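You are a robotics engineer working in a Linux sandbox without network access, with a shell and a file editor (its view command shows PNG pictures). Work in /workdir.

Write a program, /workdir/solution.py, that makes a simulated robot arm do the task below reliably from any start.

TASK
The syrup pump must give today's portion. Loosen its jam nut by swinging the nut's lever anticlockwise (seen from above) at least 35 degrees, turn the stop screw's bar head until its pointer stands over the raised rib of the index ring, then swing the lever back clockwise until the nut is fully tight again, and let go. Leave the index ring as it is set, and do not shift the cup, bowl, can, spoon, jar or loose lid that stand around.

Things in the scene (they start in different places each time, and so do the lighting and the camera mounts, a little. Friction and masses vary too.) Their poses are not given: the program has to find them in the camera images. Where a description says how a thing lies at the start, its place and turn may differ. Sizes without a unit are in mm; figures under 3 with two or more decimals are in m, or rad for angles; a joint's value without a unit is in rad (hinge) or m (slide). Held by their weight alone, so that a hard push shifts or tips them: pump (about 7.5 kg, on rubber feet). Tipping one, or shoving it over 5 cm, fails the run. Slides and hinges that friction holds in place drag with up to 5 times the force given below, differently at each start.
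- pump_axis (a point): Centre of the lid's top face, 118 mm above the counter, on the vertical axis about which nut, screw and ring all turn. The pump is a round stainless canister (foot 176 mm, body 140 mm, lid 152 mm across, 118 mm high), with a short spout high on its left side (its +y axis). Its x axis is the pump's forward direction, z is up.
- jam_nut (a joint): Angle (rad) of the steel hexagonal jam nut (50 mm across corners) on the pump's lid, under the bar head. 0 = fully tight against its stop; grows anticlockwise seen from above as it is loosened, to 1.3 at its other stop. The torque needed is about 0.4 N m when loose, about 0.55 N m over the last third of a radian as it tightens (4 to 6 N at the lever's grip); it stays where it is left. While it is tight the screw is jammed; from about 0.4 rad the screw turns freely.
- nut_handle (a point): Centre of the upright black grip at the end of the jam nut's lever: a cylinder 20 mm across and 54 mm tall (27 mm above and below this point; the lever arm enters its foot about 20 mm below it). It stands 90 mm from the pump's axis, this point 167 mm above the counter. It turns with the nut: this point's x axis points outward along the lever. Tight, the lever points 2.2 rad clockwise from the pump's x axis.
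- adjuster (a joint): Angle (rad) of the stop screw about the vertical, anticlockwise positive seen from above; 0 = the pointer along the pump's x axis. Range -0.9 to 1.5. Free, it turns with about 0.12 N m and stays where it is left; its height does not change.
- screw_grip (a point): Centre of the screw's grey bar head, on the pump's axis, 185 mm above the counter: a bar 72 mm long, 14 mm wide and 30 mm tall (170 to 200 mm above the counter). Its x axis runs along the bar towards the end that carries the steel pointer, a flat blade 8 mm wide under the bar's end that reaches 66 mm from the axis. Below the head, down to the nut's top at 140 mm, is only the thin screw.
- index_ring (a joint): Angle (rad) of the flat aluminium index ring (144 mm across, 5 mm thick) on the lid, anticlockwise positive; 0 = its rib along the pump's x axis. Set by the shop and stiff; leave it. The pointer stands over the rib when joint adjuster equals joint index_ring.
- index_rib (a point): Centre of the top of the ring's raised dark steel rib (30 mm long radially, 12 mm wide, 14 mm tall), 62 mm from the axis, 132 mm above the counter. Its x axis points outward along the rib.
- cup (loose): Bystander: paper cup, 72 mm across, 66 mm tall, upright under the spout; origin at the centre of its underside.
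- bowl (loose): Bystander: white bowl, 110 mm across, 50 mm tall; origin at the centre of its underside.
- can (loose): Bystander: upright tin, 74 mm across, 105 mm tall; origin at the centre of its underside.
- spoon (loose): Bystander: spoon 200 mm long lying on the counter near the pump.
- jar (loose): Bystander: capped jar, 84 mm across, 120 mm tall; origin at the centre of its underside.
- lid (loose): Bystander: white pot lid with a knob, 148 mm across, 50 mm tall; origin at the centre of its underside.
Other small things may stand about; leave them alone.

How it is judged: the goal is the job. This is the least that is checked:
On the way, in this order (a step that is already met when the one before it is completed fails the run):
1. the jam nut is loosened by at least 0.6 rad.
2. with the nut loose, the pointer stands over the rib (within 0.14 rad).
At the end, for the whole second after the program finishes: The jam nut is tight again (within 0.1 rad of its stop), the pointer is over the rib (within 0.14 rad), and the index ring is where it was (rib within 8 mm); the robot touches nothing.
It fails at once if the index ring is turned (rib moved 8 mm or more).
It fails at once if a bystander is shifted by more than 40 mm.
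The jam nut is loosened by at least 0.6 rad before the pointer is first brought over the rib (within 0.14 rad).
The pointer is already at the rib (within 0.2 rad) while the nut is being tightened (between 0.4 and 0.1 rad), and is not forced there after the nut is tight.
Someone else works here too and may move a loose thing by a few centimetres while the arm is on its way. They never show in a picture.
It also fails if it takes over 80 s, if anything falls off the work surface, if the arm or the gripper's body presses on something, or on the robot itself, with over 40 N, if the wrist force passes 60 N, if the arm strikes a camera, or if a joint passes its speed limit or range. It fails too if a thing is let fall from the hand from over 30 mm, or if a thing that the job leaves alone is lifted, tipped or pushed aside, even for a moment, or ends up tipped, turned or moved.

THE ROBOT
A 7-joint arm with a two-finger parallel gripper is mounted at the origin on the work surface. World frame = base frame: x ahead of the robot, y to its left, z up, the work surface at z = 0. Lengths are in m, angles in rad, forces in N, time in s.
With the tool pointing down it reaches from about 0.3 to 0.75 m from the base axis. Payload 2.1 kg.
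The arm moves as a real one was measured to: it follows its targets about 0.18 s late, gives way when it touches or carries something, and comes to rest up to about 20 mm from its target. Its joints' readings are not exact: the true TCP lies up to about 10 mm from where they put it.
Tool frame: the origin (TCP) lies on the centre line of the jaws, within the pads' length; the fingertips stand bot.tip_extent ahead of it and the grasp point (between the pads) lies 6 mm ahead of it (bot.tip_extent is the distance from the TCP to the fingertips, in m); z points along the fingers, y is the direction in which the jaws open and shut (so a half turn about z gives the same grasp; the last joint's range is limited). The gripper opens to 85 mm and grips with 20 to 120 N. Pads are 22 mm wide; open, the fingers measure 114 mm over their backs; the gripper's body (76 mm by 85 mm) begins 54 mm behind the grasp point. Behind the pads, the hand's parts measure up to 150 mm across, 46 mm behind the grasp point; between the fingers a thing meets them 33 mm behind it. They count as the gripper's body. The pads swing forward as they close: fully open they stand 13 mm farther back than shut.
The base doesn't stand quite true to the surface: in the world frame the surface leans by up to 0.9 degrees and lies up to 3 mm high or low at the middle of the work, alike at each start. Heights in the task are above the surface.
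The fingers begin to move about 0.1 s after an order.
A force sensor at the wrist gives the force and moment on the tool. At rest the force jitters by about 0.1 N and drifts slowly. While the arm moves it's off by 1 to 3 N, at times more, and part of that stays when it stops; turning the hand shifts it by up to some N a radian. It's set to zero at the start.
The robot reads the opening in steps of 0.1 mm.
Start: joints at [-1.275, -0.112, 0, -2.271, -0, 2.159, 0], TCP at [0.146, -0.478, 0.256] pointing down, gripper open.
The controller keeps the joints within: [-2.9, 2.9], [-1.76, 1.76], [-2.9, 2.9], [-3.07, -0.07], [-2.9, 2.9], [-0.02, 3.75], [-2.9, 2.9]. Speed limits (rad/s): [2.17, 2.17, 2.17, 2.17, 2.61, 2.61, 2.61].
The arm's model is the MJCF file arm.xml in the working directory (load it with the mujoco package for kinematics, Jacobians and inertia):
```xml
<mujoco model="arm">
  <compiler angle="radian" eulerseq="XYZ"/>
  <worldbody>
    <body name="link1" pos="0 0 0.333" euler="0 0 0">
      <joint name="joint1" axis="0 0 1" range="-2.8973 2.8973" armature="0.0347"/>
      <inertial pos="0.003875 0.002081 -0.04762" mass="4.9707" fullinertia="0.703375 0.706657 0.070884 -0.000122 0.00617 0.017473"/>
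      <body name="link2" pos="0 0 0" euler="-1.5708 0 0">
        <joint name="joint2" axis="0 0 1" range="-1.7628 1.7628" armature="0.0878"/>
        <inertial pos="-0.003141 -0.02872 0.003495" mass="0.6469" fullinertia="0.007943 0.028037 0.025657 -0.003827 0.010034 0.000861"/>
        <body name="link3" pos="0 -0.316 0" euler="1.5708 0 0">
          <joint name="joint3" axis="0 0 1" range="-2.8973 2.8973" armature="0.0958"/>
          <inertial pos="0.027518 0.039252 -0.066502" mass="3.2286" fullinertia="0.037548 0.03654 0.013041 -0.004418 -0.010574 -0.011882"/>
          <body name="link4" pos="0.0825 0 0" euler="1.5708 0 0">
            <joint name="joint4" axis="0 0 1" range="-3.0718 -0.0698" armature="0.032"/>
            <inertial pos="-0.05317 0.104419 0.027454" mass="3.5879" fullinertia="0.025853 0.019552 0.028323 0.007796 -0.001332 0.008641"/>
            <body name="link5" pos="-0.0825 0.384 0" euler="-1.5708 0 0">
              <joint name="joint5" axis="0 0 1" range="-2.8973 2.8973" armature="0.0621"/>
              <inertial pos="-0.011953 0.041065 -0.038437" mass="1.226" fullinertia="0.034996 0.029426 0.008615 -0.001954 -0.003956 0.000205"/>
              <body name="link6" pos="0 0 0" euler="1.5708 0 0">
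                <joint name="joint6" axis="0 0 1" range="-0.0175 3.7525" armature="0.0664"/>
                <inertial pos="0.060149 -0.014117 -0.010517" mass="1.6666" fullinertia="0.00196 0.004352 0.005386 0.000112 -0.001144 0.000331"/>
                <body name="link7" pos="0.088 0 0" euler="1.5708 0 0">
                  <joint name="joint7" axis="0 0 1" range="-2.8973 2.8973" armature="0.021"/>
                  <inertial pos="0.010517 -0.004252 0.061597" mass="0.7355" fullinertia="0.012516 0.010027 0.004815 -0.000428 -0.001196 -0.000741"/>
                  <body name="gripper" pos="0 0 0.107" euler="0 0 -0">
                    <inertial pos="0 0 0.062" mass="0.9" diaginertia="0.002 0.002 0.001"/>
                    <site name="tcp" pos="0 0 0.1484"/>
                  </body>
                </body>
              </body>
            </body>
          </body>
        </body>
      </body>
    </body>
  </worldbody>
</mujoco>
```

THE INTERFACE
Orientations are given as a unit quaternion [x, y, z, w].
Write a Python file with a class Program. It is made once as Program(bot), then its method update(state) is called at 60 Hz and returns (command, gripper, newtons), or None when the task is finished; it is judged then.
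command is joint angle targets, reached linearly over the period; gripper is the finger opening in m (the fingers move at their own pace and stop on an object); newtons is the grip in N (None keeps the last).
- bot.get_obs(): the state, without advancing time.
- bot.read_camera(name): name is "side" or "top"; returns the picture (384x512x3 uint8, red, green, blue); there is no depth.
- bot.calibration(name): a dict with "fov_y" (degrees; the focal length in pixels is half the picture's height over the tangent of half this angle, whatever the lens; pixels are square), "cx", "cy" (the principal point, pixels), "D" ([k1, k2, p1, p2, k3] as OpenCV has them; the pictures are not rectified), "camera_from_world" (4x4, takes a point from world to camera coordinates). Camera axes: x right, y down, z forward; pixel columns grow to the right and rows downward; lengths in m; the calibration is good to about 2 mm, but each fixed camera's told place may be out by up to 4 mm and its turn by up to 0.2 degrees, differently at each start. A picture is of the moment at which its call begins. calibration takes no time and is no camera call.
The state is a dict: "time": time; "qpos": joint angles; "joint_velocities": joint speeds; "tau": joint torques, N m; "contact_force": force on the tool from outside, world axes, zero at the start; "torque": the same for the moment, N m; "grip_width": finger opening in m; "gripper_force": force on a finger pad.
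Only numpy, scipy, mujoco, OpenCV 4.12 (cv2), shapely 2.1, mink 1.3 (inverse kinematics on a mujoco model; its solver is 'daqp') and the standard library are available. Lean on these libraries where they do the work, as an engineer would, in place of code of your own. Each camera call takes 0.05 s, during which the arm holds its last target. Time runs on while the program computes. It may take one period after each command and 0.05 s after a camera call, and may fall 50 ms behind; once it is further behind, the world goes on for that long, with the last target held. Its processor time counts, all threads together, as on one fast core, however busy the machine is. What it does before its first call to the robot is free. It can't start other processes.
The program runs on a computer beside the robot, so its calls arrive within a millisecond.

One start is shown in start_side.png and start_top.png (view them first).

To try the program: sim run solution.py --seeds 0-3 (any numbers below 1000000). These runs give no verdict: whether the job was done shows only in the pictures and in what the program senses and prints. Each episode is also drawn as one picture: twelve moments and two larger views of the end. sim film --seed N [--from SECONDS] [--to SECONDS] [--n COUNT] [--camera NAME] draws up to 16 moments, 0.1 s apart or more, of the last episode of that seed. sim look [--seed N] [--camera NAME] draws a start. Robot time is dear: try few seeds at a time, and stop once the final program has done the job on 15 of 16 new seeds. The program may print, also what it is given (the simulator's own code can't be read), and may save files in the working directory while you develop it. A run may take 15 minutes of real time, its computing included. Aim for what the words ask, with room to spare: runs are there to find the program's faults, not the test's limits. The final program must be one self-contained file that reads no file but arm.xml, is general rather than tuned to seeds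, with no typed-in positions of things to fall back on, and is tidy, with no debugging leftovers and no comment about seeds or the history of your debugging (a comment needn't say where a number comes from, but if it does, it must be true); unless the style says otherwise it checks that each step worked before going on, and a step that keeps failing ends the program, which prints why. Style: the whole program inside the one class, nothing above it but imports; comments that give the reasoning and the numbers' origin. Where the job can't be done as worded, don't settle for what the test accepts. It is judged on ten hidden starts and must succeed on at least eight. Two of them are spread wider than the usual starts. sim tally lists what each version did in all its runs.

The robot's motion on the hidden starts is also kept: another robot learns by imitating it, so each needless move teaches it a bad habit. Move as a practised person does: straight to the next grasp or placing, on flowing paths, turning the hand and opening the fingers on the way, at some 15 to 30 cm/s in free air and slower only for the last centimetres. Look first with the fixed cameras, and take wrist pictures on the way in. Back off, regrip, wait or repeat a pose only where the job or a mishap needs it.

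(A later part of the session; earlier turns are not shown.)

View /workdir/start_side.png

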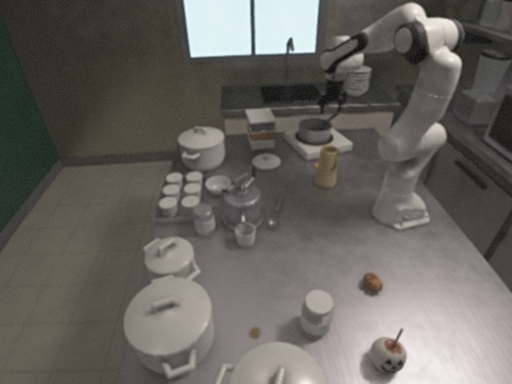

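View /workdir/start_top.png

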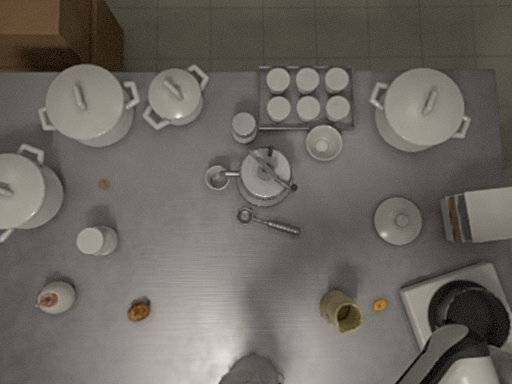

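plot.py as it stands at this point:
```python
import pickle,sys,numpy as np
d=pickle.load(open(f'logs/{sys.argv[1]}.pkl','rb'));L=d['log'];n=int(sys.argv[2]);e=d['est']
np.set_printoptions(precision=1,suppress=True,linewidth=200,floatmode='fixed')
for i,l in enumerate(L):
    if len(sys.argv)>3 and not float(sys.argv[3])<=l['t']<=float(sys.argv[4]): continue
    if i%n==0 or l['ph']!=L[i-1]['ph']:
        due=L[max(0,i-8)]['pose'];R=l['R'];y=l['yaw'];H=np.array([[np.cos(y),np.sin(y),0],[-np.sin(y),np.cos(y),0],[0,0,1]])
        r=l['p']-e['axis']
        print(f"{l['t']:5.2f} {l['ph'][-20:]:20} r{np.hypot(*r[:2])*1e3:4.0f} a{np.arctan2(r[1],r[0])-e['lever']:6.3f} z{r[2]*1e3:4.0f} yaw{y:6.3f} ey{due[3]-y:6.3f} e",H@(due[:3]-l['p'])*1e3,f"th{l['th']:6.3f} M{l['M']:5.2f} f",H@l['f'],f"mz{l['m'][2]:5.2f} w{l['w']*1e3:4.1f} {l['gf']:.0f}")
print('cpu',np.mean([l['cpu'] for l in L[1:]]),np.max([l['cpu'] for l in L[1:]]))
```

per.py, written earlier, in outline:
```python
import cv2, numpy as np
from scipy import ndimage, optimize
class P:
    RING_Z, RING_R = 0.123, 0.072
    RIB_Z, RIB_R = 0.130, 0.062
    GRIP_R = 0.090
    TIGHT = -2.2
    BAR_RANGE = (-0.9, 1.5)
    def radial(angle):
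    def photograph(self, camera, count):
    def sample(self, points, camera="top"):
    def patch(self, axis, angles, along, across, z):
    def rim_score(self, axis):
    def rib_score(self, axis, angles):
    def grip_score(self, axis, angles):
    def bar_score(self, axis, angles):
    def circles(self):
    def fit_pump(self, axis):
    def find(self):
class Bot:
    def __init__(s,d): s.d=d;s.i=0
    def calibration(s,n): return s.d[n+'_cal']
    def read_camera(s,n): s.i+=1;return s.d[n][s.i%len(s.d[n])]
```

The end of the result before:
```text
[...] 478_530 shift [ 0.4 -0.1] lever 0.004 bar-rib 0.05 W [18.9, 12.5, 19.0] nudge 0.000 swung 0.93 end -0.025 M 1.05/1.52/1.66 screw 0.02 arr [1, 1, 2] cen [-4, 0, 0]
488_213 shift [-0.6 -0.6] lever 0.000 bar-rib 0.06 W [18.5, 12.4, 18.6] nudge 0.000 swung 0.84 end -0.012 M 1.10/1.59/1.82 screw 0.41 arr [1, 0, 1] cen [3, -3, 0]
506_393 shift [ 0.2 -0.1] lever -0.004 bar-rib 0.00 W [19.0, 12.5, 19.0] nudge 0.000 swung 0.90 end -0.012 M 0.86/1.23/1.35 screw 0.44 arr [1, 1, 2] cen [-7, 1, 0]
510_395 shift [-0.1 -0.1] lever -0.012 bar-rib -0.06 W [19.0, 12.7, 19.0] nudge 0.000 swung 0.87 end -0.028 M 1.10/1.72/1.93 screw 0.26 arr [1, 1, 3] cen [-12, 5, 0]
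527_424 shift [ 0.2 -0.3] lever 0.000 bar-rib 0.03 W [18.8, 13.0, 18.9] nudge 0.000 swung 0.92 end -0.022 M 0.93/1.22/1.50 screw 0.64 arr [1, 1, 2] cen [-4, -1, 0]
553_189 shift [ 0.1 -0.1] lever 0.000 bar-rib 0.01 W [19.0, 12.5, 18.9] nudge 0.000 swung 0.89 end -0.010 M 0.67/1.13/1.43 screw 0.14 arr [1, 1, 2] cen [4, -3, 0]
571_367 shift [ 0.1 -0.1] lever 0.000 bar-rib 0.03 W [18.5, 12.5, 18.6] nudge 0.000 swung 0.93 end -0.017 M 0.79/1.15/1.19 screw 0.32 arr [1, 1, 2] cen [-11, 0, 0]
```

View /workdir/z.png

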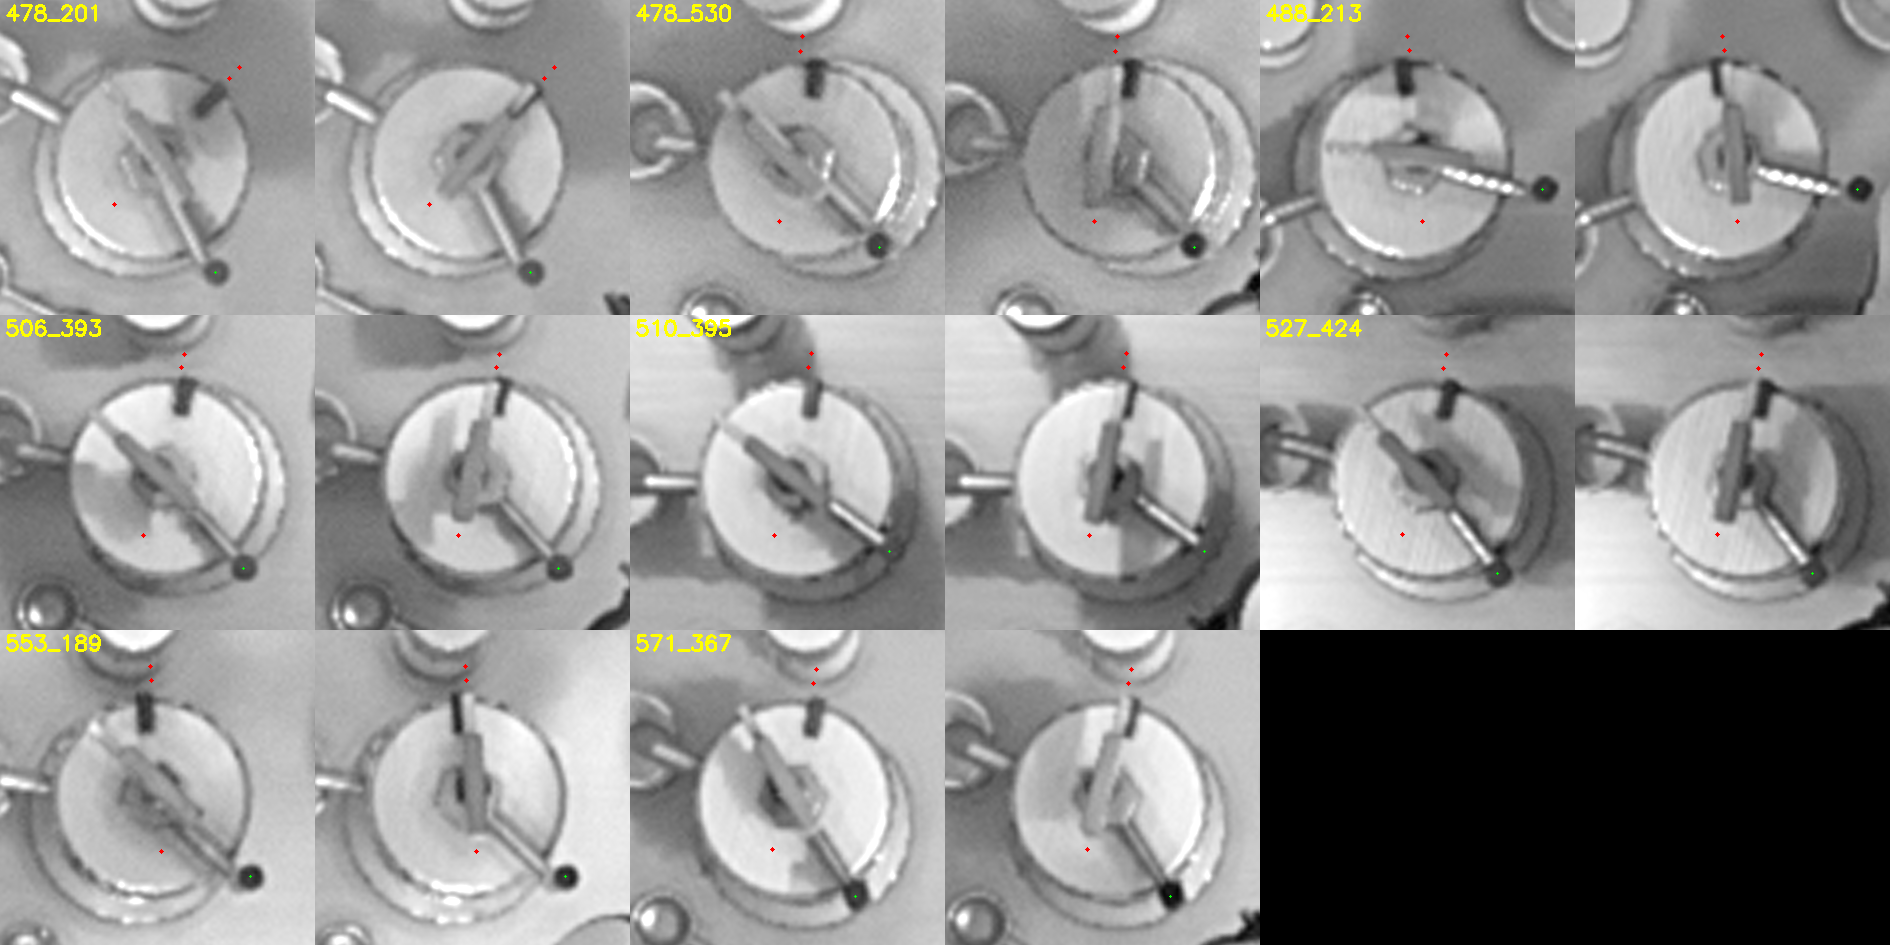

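```bash
cd /workdir; python plot.py 488_213 7 | awk '$1>2.2' | grep -v -e pointer -e withdraw | cut -c1-170; python - <<'E'
import pickle,numpy as np,glob
for f in sorted(glob.glob('logs/*')):
    L=pickle.load(open(f,'rb'))['log'];l=max(L,key=lambda l:np.linalg.norm(l['raw']));tr=[x for x in L if x['ph'].endswith('travel')]
    print(f,l['ph'],round(l['t'],2),l['raw'].round(1),'travel F',max(np.linalg.norm(x['f']) for x in tr).round(1),'cpu',round(max(x['cpu'] for x in L[1:]),4),'vmax',round(max(np.linalg.norm(b['p']-a['p'])*60 for a,b in zip(L[1:],L[2:])),2))
E
```

```text
 2.27 loosen/take/travel   r 125 a-0.076 z 232 yaw-1.772 ey-0.007 e [-3.4  0.9 -2.3] th 0.000 M 0.00 f [0.2 1.5 0.3] mz-0.03 w66.0 0
 2.38 loosen/take/travel   r 108 a-0.025 z 212 yaw-1.800 ey-0.005 e [-1.8 -0.0 -1.6] th 0.000 M 0.00 f [ 0.5  0.4 -1.6] mz-0.02 w66.0 0
 2.50 loosen/take/travel   r  98 a-0.007 z 195 yaw-1.813 ey-0.003 e [-0.9 -0.0 -0.3] th 0.000 M 0.00 f [-0.4 -0.4 -1.8] mz 0.02 w66.0 0
 2.62 loosen/take/travel   r  93 a-0.002 z 184 yaw-1.820 ey 0.000 e [-0.8  0.0 -0.4] th 0.000 M 0.00 f [-0.6 -0.8 -1.0] mz 0.02 w66.0 0
 2.73 loosen/take/travel   r  91 a 0.000 z 179 yaw-1.823 ey 0.001 e [-0.4 -0.0 -0.8] th 0.000 M 0.00 f [ 0.5 -0.2 -0.7] mz 0.02 w66.0 0
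 2.78 osen/take/grasp/hold r  90 a 0.000 z 178 yaw-1.823 ey 0.001 e [-0.2 -0.0 -0.7] th 0.000 M 0.00 f [ 0.3 -0.2 -0.3] mz 0.02 w66.0 0
 2.85 osen/take/grasp/hold r  90 a-0.000 z 178 yaw-1.823 ey 0.001 e [-0.2  0.0 -0.7] th 0.000 M 0.00 f [ 0.5 -0.2 -0.1] mz 0.03 w66.0 0
 2.93 loosen/take/grasp    r  90 a-0.000 z 178 yaw-1.823 ey 0.001 e [-0.2  0.0 -0.7] th 0.000 M 0.00 f [0.0 0.0 0.0] mz 0.02 w60.2 0
 2.97 loosen/take/grasp    r  90 a-0.000 z 178 yaw-1.823 ey 0.001 e [-0.2  0.0 -0.7] th 0.000 M 0.00 f [-0.0 -0.0  0.0] mz 0.03 w55.4 0
 3.08 loosen/take/grasp    r  90 a-0.000 z 178 yaw-1.823 ey 0.001 e [-0.2  0.0 -0.7] th 0.000 M 0.00 f [-0.3 -0.1 -0.1] mz 0.01 w37.9 0
 3.20 loosen/take/grasp    r  90 a 0.020 z 178 yaw-1.824 ey 0.003 e [-0.5 -1.8 -1.1] th 0.000 M 0.00 f [-1.7  8.8 -4.9] mz-1.07 w20.3 7
 3.28 loosen               r  90 a 0.033 z 178 yaw-1.825 ey 0.003 e [-0.4 -3.0 -1.0] th 0.000 M 0.17 f [0.9 1.2 1.8] mz 0.04 w18.5 39
 3.32 loosen               r  90 a 0.035 z 178 yaw-1.825 ey 0.003 e [-0.5 -2.7 -1.3] th 0.002 M 0.01 f [ 0.9 -0.4  3.4] mz 0.20 w18.5 39
 3.43 loosen               r  90 a 0.035 z 178 yaw-1.824 ey-0.001 e [ 0.0 -0.2 -0.1] th 0.002 M 0.01 f [ 1.0 -0.3  0.8] mz 0.09 w18.4 39
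 3.55 loosen               r  90 a 0.036 z 178 yaw-1.819 ey 0.001 e [0.1 0.3 0.0] th 0.003 M-0.15 f [ 1.4 -1.3  0.9] mz 0.10 w18.5 39
 3.67 loosen               r  91 a 0.061 z 178 yaw-1.783 ey 0.006 e [-0.1  1.9  0.0] th 0.028 M-0.28 f [-0.1 -1.5  0.6] mz 0.02 w18.5 39
 3.78 loosen               r  91 a 0.135 z 178 yaw-1.698 ey 0.013 e [-0.2  3.4  0.1] th 0.103 M-0.33 f [ 0.8 -2.3 -0.2] mz 0.17 w18.5 39
 3.90 loosen               r  91 a 0.234 z 178 yaw-1.585 ey 0.014 e [-0.2  4.5  0.1] th 0.203 M-0.55 f [ 0.9 -4.2  0.4] mz 0.32 w18.5 40
 4.02 loosen               r  92 a 0.335 z 178 yaw-1.470 ey 0.013 e [-0.1  5.7  0.1] th 0.305 M-0.62 f [ 0.9 -5.3  0.3] mz 0.45 w18.5 40
 4.13 loosen               r  91 a 0.440 z 178 yaw-1.355 ey 0.013 e [0.3 6.4 0.1] th 0.412 M-0.42 f [-0.2 -4.9  1.4] mz 0.59 w18.5 40
 4.25 loosen               r  91 a 0.548 z 178 yaw-1.238 ey 0.011 e [0.7 6.7 0.0] th 0.522 M-0.52 f [-0.3 -6.3  1.7] mz 0.74 w18.5 40
 4.37 loosen               r  91 a 0.656 z 178 yaw-1.122 ey 0.009 e [1.3 7.1 0.2] th 0.632 M-0.50 f [-0.1 -7.0  0.7] mz 0.90 w18.5 40
 4.48 loosen               r  90 a 0.757 z 179 yaw-1.014 ey 0.006 e [1.7 7.2 0.2] th 0.736 M-0.28 f [-0.7 -6.7  0.9] mz 1.06 w18.5 40
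 4.60 loosen               r  90 a 0.828 z 179 yaw-0.941 ey-0.002 e [2.1 6.5 0.3] th 0.808 M-0.28 f [-2.1 -7.4  1.5] mz 1.20 w18.5 40
 4.72 loosen               r  90 a 0.855 z 179 yaw-0.915 ey-0.010 e [2.1 5.5 0.4] th 0.836 M-0.34 f [-2.1 -8.3  0.8] mz 1.31 w18.5 40
 4.77 loosen/release       r  90 a 0.857 z 179 yaw-0.914 ey-0.011 e [2.0 5.3 0.5] th 0.839 M-0.35 f [-1.5 -8.4  0.4] mz 1.28 w18.5 40
 4.83 loosen/release       r  90 a 0.857 z 179 yaw-0.914 ey-0.011 e [1.8 5.4 0.6] th 0.838 M-0.36 f [-1.4 -8.3  0.2] mz 1.25 w18.5 40
 6.83 nter/take/grasp/hold r   3 a 1.665 z 198 yaw 1.416 ey 0.002 e [-0.3 -0.1  0.2] th-2.942 M 0.02 f [-0.6  1.0 -0.0] mz 0.04 w66.0 0
 6.93 nter/take/grasp/hold r   3 a 1.665 z 198 yaw 1.416 ey 0.002 e [-0.3 -0.0  0.0] th-3.031 M 0.02 f [-0.1  0.8  0.1] mz 0.04 w66.0 0
 9.30 tighten/take/travel  r  19 a 1.191 z 198 yaw 0.077 ey 0.001 e [0.0 0.7 0.7] th 1.146 M 0.00 f [0.0 0.0 0.0] mz 0.00 w28.2 0
 9.38 tighten/take/travel  r  19 a 1.183 z 198 yaw 0.077 ey 0.001 e [0.4 0.6 0.7] th 1.136 M-0.01 f [-0.5  0.3 -0.1] mz-0.00 w40.7 0
 9.50 tighten/take/travel  r  19 a 1.184 z 198 yaw 0.077 ey 0.000 e [0.4 0.6 0.8] th 1.136 M-0.01 f [-0.5  0.2 -0.4] mz 0.00 w58.0 0
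 9.62 tighten/take/travel  r  19 a 1.181 z 202 yaw 0.067 ey-0.001 e [0.5 0.5 1.7] th 1.133 M-0.02 f [-1.5 -0.4 -1.3] mz 0.01 w66.0 0
 9.73 tighten/take/travel  r  21 a 1.171 z 218 yaw 0.015 ey-0.007 e [ 0.8 -0.9  3.2] th 1.126 M 0.04 f [-1.3  1.9 -1.5] mz 0.04 w66.0 0
 9.85 tighten/take/travel  r  32 a 1.052 z 240 yaw-0.126 ey-0.021 e [ 1.7 -2.5  2.2] th 1.013 M 0.04 f [-2.6  1.9  2.8] mz 0.02 w66.0 0
 9.97 tighten/take/travel  r  53 a 0.961 z 253 yaw-0.329 ey-0.025 e [ 1.6 -2.2 -1.8] th 0.933 M 0.11 f [0.4 1.4 3.8] mz-0.01 w66.0 0
10.08 tighten/take/travel  r  76 a 0.925 z 249 yaw-0.556 ey-0.029 e [ 1.1 -2.7 -3.5] th 0.905 M 0.21 f [2.2 1.4 1.8] mz-0.04 w66.0 0
10.20 tighten/take/travel  r  93 a 0.900 z 227 yaw-0.766 ey-0.028 e [-0.2 -2.6 -4.1] th 0.883 M-0.04 f [ 3.2 -0.1  1.0] mz-0.08 w66.0 0
10.32 tighten/take/travel  r  97 a 0.871 z 202 yaw-0.869 ey-0.010 e [-2.1 -0.6 -0.3] th 0.854 M-0.24 f [ 2.8 -1.2 -1.3] mz-0.03 w66.0 0
10.43 tighten/take/travel  r  95 a 0.858 z 187 yaw-0.901 ey-0.004 e [-1.8  0.2  1.6] th 0.840 M-0.27 f [ 1.4 -1.4 -2.8] mz-0.01 w66.0 0
10.55 tighten/take/travel  r  92 a 0.856 z 180 yaw-0.909 ey-0.003 e [-1.1  0.2  0.6] th 0.838 M-0.03 f [ 0.1 -0.1 -1.4] mz-0.02 w66.0 0
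10.63 hten/take/grasp/hold r  91 a 0.853 z 179 yaw-0.911 ey-0.003 e [-1.3  0.4  0.3] th 0.835 M-0.11 f [ 0.2 -0.6 -0.6] mz-0.01 w66.0 0
10.67 hten/take/grasp/hold r  91 a 0.853 z 179 yaw-0.911 ey-0.003 e [-1.4  0.5  0.2] th 0.834 M-0.12 f [ 0.2 -0.6 -0.3] mz-0.02 w66.0 0
10.78 tighten/take/grasp   r  91 a 0.853 z 179 yaw-0.911 ey-0.003 e [-1.4  0.5  0.2] th 0.834 M-0.00 f [0.0 0.0 0.0] mz-0.02 w60.2 0
10.90 tighten/take/grasp   r  91 a 0.853 z 179 yaw-0.911 ey-0.003 e [-1.4  0.5  0.2] th 0.834 M 0.01 f [0.1 0.0 0.1] mz-0.02 w42.8 0
11.02 tighten/take/grasp   r  91 a 0.853 z 179 yaw-0.911 ey-0.003 e [-1.4  0.5  0.2] th 0.834 M 0.01 f [0.1 0.0 0.1] mz-0.03 w25.2 0
11.13 tighten              r  91 a 0.853 z 179 yaw-0.911 ey-0.003 e [-1.4  0.5  0.1] th 0.834 M-0.11 f [-0.0 -1.1  0.8] mz 0.08 w18.6 39
11.25 tighten              r  91 a 0.852 z 179 yaw-0.911 ey-0.003 e [-1.4  0.6  0.1] th 0.833 M-0.09 f [-0.3 -1.0  0.8] mz 0.04 w18.6 39
11.37 tighten              r  91 a 0.849 z 179 yaw-0.928 ey-0.006 e [-0.2 -1.8 -0.0] th 0.831 M 0.48 f [-0.1  2.4 -0.1] mz 0.04 w18.6 39
11.48 tighten              r  92 a 0.803 z 179 yaw-0.983 ey-0.015 e [-0.6 -3.2  0.1] th 0.783 M 0.70 f [ 1.0  3.3 -1.0] mz 0.01 w18.6 39
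11.60 tighten              r  92 a 0.710 z 178 yaw-1.084 ey-0.019 e [-1.4 -4.0  0.2] th 0.688 M 0.56 f [ 0.3  3.3 -1.4] mz-0.14 w18.6 39
11.72 tighten              r  92 a 0.600 z 178 yaw-1.203 ey-0.016 e [-2.0 -4.4  0.2] th 0.576 M 0.49 f [ 1.8  3.8 -2.5] mz-0.30 w18.6 39
11.83 tighten              r  93 a 0.493 z 178 yaw-1.322 ey-0.014 e [-2.5 -5.0  0.1] th 0.467 M 0.45 f [ 2.3  4.3 -2.0] mz-0.43 w18.6 39
11.95 tighten              r  93 a 0.386 z 178 yaw-1.440 ey-0.013 e [-2.7 -5.7 -0.0] th 0.357 M 0.63 f [ 2.9  5.9 -2.6] mz-0.59 w18.6 39
12.07 tighten              r  93 a 0.285 z 178 yaw-1.548 ey-0.008 e [-2.6 -5.9 -0.3] th 0.255 M 0.61 f [ 4.0  6.8 -2.6] mz-0.80 w18.6 39
12.18 tighten              r  92 a 0.220 z 178 yaw-1.621 ey-0.000 e [-2.3 -5.9 -0.6] th 0.189 M 0.70 f [ 2.3  8.1 -2.0] mz-0.92 w18.6 39
12.30 tighten              r  92 a 0.182 z 178 yaw-1.664 ey 0.002 e [-2.0 -6.1 -1.0] th 0.151 M 0.80 f [ 2.5  9.1 -1.5] mz-1.00 w18.6 39
12.42 tighten              r  92 a 0.158 z 178 yaw-1.691 ey 0.004 e [-1.7 -6.2 -1.2] th 0.126 M 0.97 f [ 2.0 10.5 -1.1] mz-1.08 w18.6 39
12.53 tighten              r  92 a 0.139 z 178 yaw-1.709 ey 0.006 e [-1.4 -5.9 -1.4] th 0.107 M 1.04 f [ 1.6 11.4 -1.1] mz-1.20 w18.6 39
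12.65 tighten              r  92 a 0.122 z 178 yaw-1.725 ey 0.006 e [-1.3 -5.8 -1.6] th 0.091 M 1.10 f [ 2.4 12.2 -1.0] mz-1.30 w18.6 39
12.77 tighten              r  92 a 0.105 z 178 yaw-1.740 ey 0.007 e [-1.0 -5.6 -1.8] th 0.074 M 1.16 f [ 2.2 13.0 -1.3] mz-1.40 w18.6 39
12.88 tighten              r  92 a 0.089 z 178 yaw-1.756 ey 0.007 e [-0.8 -5.5 -2.0] th 0.057 M 1.13 f [ 2.0 13.3 -0.8] mz-1.49 w18.6 39
13.00 tighten              r  92 a 0.073 z 178 yaw-1.772 ey 0.008 e [-0.6 -5.4 -2.2] th 0.040 M 1.21 f [ 2.0 14.3 -0.5] mz-1.60 w18.6 39
13.12 tighten              r  92 a 0.056 z 178 yaw-1.787 ey 0.008 e [-0.3 -5.3 -2.3] th 0.024 M 1.30 f [ 2.1 15.1 -0.2] mz-1.68 w18.6 39
13.23 tighten              r  92 a 0.040 z 178 yaw-1.803 ey 0.009 e [-0.2 -5.2 -2.4] th 0.008 M 1.26 f [ 1.6 15.4 -0.4] mz-1.77 w18.6 40
13.35 tighten              r  92 a 0.024 z 178 yaw-1.818 ey 0.009 e [ 0.0 -5.1 -2.4] th-0.009 M 1.40 f [ 1.7 16.6 -0.2] mz-1.86 w18.6 40
13.43 tighten/release      r  92 a 0.021 z 178 yaw-1.829 ey 0.009 e [ 0.1 -5.8 -2.5] th-0.012 M 1.65 f [ 1.1 18.4 -1.1] mz-1.95 w18.6 40
13.47 tighten/release      r  92 a 0.021 z 178 yaw-1.833 ey 0.009 e [ 0.1 -6.2 -2.5] th-0.012 M 1.73 f [ 1.2 18.8 -1.0] mz-1.92 w18.6 40
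13.58 tighten/release      r  92 a 0.030 z 178 yaw-1.836 ey 0.007 e [ 0.0 -0.9  0.1] th-0.002 M 0.28 f [ 1.6  2.8 -0.7] mz-0.02 w24.6 0
14.70                      r 131 a 0.012 z 247 yaw-1.830 ey 0.001 e [0.9 0.3 0.9] th-0.011 M 0.05 f [-0.1  0.0  0.3] mz 0.02 w66.0 0
cpu 0.00011675451165501199 0.006981191999999914
logs/478_201.pkl loosen/take/grasp 3.13 [ 8.1 -6.1 -5.7] travel F 5.2 cpu 0.0072 vmax 0.29
logs/478_530.pkl loosen/take/grasp 4.05 [  2.6 -12.5   1.5] travel F 4.1 cpu 0.0065 vmax 0.29
logs/488_213.pkl tighten/release 13.48 [18.3 -6.  -1.2] travel F 4.3 cpu 0.007 vmax 0.29
logs/506_393.pkl loosen/take/grasp 3.7 [ 9.4 -5.2 -6.4] travel F 4.0 cpu 0.006 vmax 0.29
logs/510_395.pkl set_pointer/take/grasp 7.5 [-13.    3.7  10.7] travel F 4.5 cpu 0.007 vmax 0.29
logs/527_424.pkl loosen/take/grasp 3.88 [ 7.8 -7.5 -8.5] travel F 4.9 cpu 0.0054 vmax 0.29
logs/553_189.pkl set_pointer/take/grasp 7.23 [-1.2  7.1  9.8] travel F 4.6 cpu 0.0052 vmax 0.29
logs/571_367.pkl loosen/take/grasp 3.83 [ 9.8 -6.5 -4.9] travel F 5.3 cpu 0.006 vmax 0.29
```

```bash
cd /workdir; mkdir -p old; mv logs/* old/; sim run dev.py --seeds 108-115 | grep -v -e printed; python endchk.py $(ls logs | sed 's/.pkl//')
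```

View /workdir/z.png

```text
seed 108: ran (16.17 s, 0.2 s of it while the program computed)
  peaks (forces smoothed over 0.04 s; joint_speed as a share of its limit): {'wrist_N': 10.31, 'joint_speed': 0.66}
    log 575_358
seed 109: ran (16.18 s, 0.2 s of it while the program computed)
  peaks (forces smoothed over 0.04 s; joint_speed as a share of its limit): {'wrist_N': 9.24, 'joint_speed': 0.65}
    log 563_372
seed 110: ran (15.8 s, 0.2 s of it while the program computed)
  peaks (forces smoothed over 0.04 s; joint_speed as a share of its limit): {'wrist_N': 13.27, 'joint_speed': 0.65}
    log 551_315
seed 111: ran (16.0 s, 0.3 s of it while the program computed)
  peaks (forces smoothed over 0.04 s; joint_speed as a share of its limit): {'wrist_N': 13.14, 'joint_speed': 0.65}
    log 453_106
seed 112: ran (16.23 s, 0.25 s of it while the program computed)
  peaks (forces smoothed over 0.04 s; joint_speed as a share of its limit): {'wrist_N': 12.67, 'joint_speed': 0.65}
    log 621_376
seed 113: ran (15.53 s, 0.2 s of it while the program computed)
  peaks (forces smoothed over 0.04 s; joint_speed as a share of its limit): {'wrist_N': 16.36, 'joint_speed': 0.65}
    log 487_109
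seed 114: ran (16.7 s, 0.25 s of it while the program computed)
  peaks (forces smoothed over 0.04 s; joint_speed as a share of its limit): {'wrist_N': 8.45, 'joint_speed': 0.65}
    log 567_421
seed 115: ran (15.73 s, 0.2 s of it while the program computed)
  peaks (forces smoothed over 0.04 s; joint_speed as a share of its limit): {'wrist_N': 12.35, 'joint_speed': 0.65}
    log 546_159
seed 108 drawn, picture: /workdir/pics/film_43_108.png
seed 109 drawn, picture: /workdir/pics/film_43_109.png
seed 110 drawn, picture: /workdir/pics/film_43_110.png
seed 111 drawn, picture: /workdir/pics/film_43_111.png
seed 112 drawn, picture: /workdir/pics/film_43_112.png
seed 113 drawn, picture: /workdir/pics/film_43_113.png
seed 114 drawn, picture: /workdir/pics/film_43_114.png
seed 115 drawn, picture: /workdir/pics/film_43_115.png
8 run
453_106 shift [0.1 0.4] lever 0.000 bar-rib -0.01 W [18.9, 12.4, 18.9] nudge 0.000 swung 0.87 end -0.012 M 0.99/1.49/1.78 screw 0.15 arr [1, 1, 2] cen [5, -3, 0]
487_109 shift [ 0.2 -0.1] lever -0.012 bar-rib -0.06 W [18.9, 12.4, 18.9] nudge 0.003 swung 0.85 end -0.006 M 1.05/1.64/1.88 screw 0.30 arr [1, 0, 2] cen [2, 6, 0]
546_159 shift [-0.3  0. ] lever 0.000 bar-rib 0.03 W [19.0, 12.4, 18.9] nudge 0.003 swung 0.87 end -0.006 M 0.86/1.23/1.52 screw 0.13 arr [1, 1, 1] cen [6, -3, 0]
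551_315 shift [0. 0.] lever 0.000 bar-rib 0.00 W [19.0, 12.5, 18.9] nudge 0.003 swung 0.90 end -0.009 M 0.49/0.96/1.27 screw 0.45 arr [1, 1, 2] cen [10, -1, 0]
563_372 shift [0.5 0.1] lever 0.016 bar-rib 0.02 W [18.9, 12.7, 18.9] nudge 0.000 swung 0.92 end -0.016 M 0.78/1.07/1.16 screw 0.38 arr [1, 1, 2] cen [-4, -1, 0]
567_421 shift [0. 0.] lever -0.004 bar-rib 0.14 W [18.8, 13.0, 18.9] nudge 0.000 swung 0.92 end -0.024 M 0.74/1.02/1.12 screw 0.51 arr [1, 1, 2] cen [-2, -3, 0]
575_358 shift [ 0.4 -0.1] lever 0.000 bar-rib -0.04 W [19.0, 12.5, 19.0] nudge 0.001 swung 0.90 end -0.012 M 0.93/1.43/1.58 screw 0.51 arr [1, 1, 3] cen [-5, 0, 0]
621_376 shift [ 0.2 -0. ] lever -0.008 bar-rib -0.11 W [19.0, 12.5, 19.0] nudge 0.000 swung 0.93 end -0.005 M 0.98/1.28/1.43 screw 0.17 arr [1, 1, 2] cen [-15, 4, 0]
```

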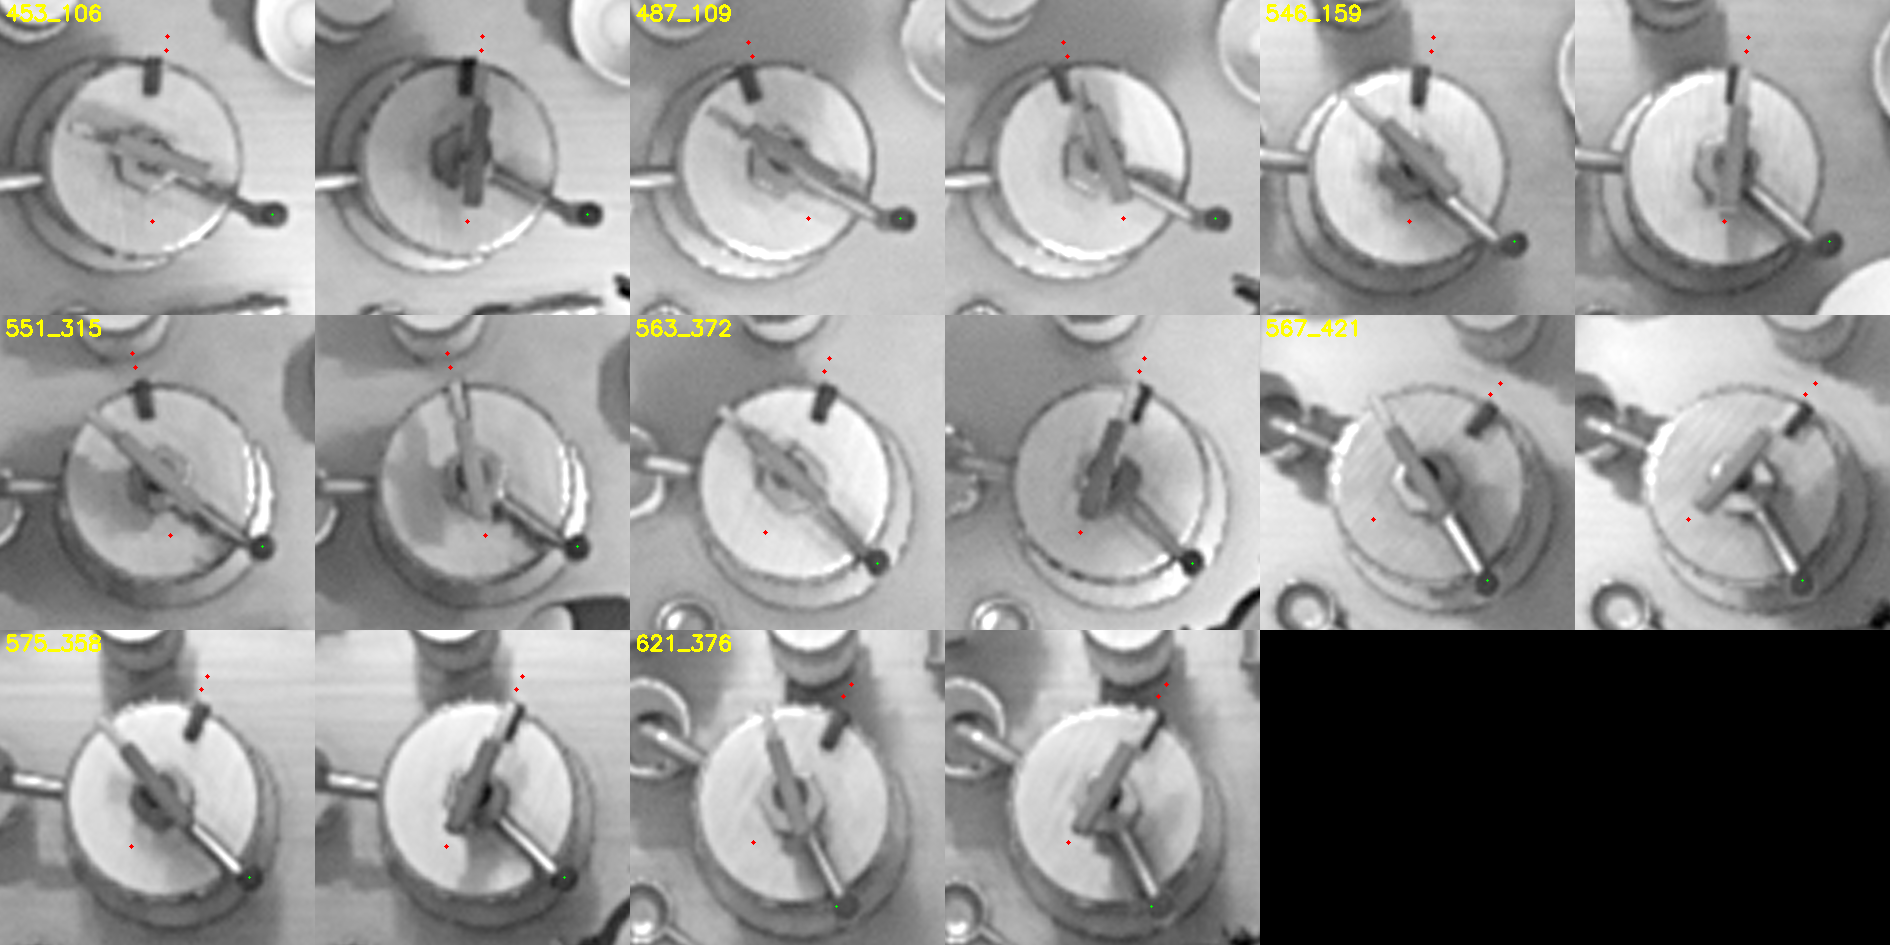

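```bash
cd /workdir; python - <<'E'
import pickle,numpy as np,cv2,solution,glob
from per import Bot
o=[]
for f in sorted(glob.glob('logs/*')+glob.glob('old/*')):
    d=pickle.load(open(f,'rb'));e=d['est'];p=solution.Program.__new__(solution.Program);p.bot=Bot(d);p.pictures={};p.photograph('top',3);end=p.pictures['top'];row=[]
    for pic,z in((d['pics'][0][2].astype(float),.132),(end,.169)):
        p.pictures['top']=pic;g=p.patch(e['axis'],e['rib'],np.arange(.08,-.045,-.0003),np.arange(.017,-.017,-.0003),z)[0]
        c=cv2.cvtColor(cv2.normalize(g,None,0,255,cv2.NORM_MINMAX).astype(np.uint8),cv2.COLOR_GRAY2BGR);c[::8,57]=(0,0,255)
        for s in(-1,1):c[60:75,57+s*28]=(0,255,0)
        c[:,-2:]=0;row.append(c)
    c=cv2.hconcat(row);cv2.putText(c,f[-11:-4],(5,410),0,.6,(0,255,255),2);o.append(c)
cv2.imwrite('z.png',cv2.vconcat([cv2.hconcat(o[:8]),cv2.hconcat(o[8:])]))
E
sim run solution.py --seeds 116; sim tally; awk 'length>112' solution.py
```

View /workdir/z.png

```text
seed 116: ran (15.93 s, 0.15 s of it while the program computed)
  peaks (forces smoothed over 0.04 s; joint_speed as a share of its limit): {'wrist_N': 17.73, 'joint_speed': 0.65}
seed 116 drawn, picture: /workdir/pics/film_44_116.png
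1 run
version 1, grab.py: 2 runs, on seeds 0-1; peak wrist force 0 N, highest fall 0 mm, largest shift of a thing to be left alone 0 mm
version 2, grab.py: 12 runs, on seeds 2-13; peak wrist force 0 N, highest fall 0 mm, largest shift of a thing to be left alone 0 mm
version 3, dev.py: 1 runs, on seeds 0; peak wrist force 60 N, highest fall 0 mm, largest shift of a thing to be left alone 0 mm
version 4, dev.py: 1 runs, on seeds 0; peak wrist force 12 N, highest fall 0 mm, largest shift of a thing to be left alone 2 mm
version 5, dev.py: 1 runs, on seeds 1; peak wrist force 14 N, highest fall 0 mm, largest shift of a thing to be left alone 0 mm
version 6, dev.py: 3 runs, on seeds 2-4; peak wrist force 13 N, highest fall 0 mm, largest shift of a thing to be left alone 0 mm
version 7, dev.py: 6 runs, on seeds 5-10; peak wrist force 14 N, highest fall 0 mm, largest shift of a thing to be left alone 0 mm
version 8, mishap.py: 1 runs, on seeds 11; peak wrist force 9 N, highest fall 0 mm, largest shift of a thing to be left alone 0 mm
version 9, dev.py: 16 runs, on seeds 100-115; peak wrist force 19 N, highest fall 0 mm, largest shift of a thing to be left alone 0 mm
version 10, solution.py as it stands: 1 runs, on seeds 116; peak wrist force 18 N, highest fall 0 mm, largest shift of a thing to be left alone 0 mm
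```

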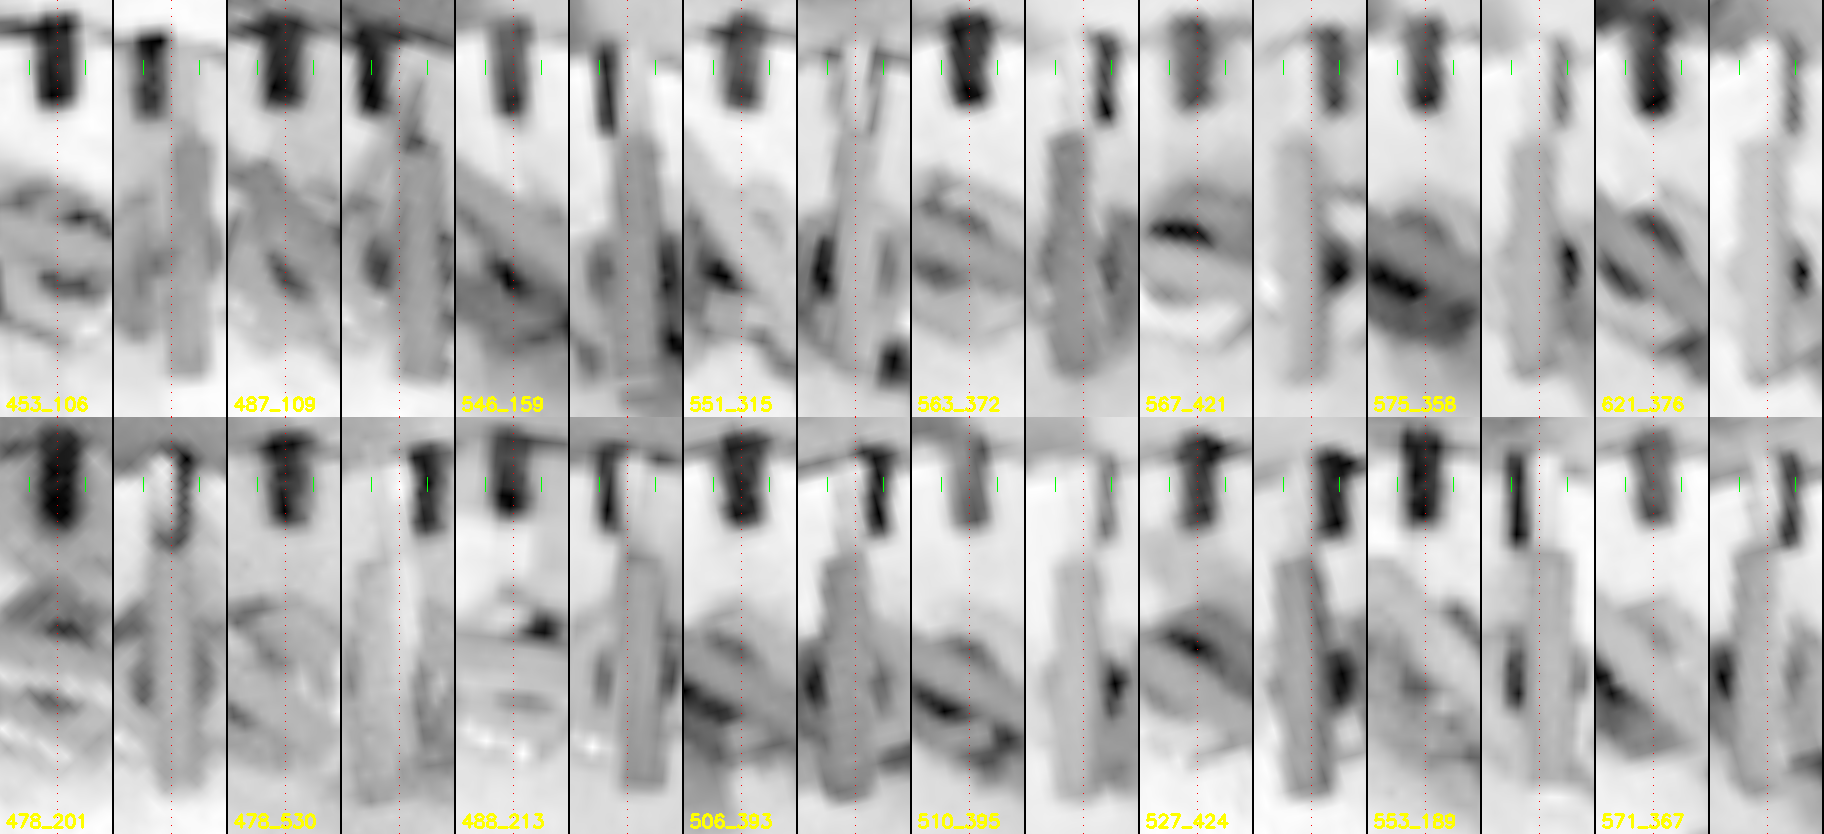

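View /workdir/pics/film_44_116.png

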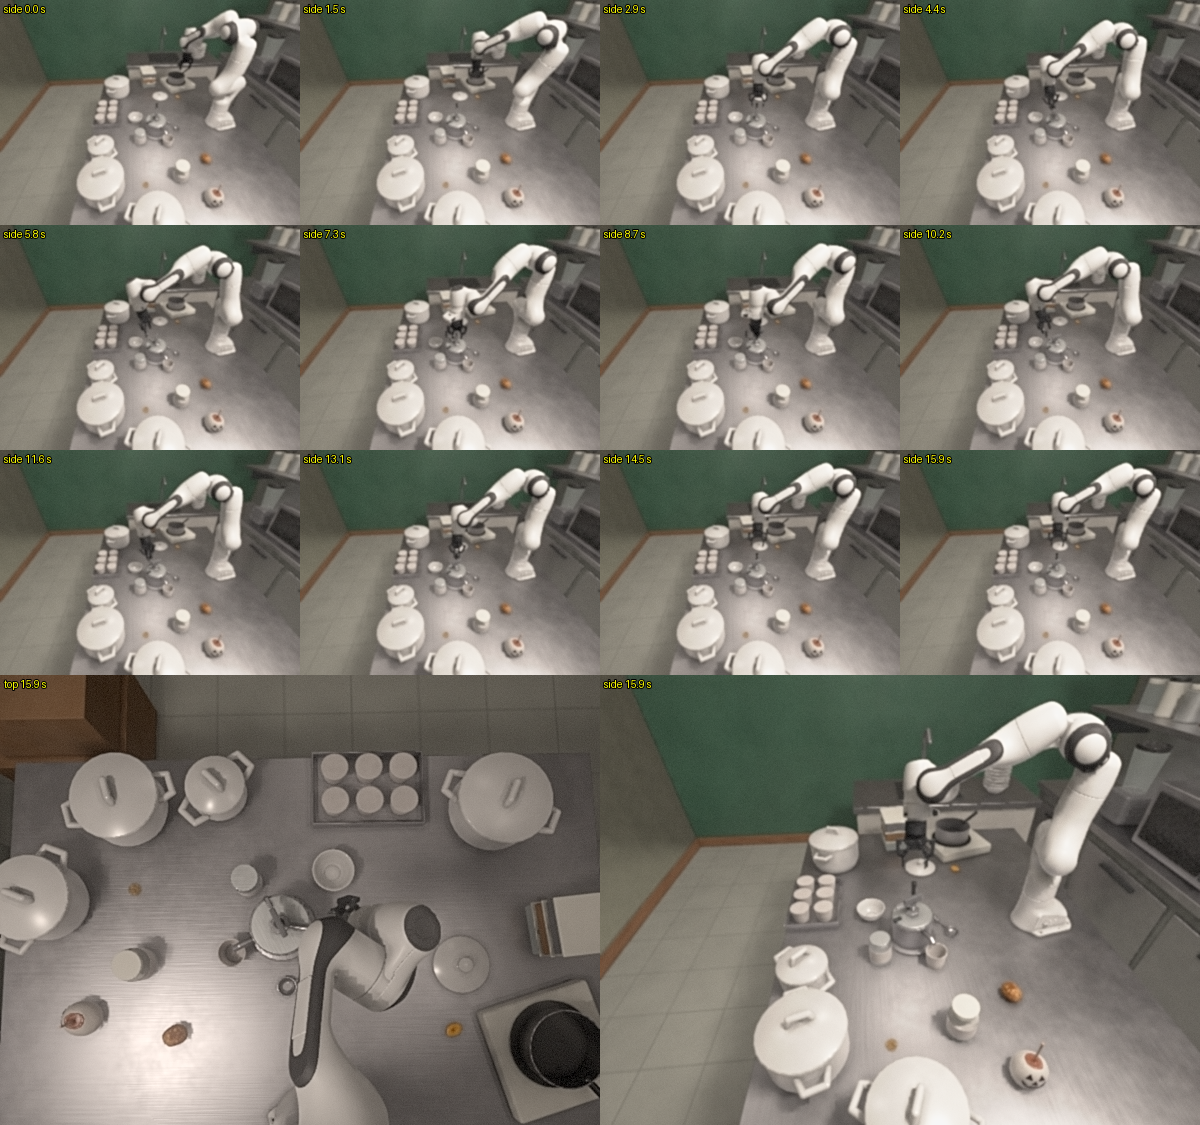

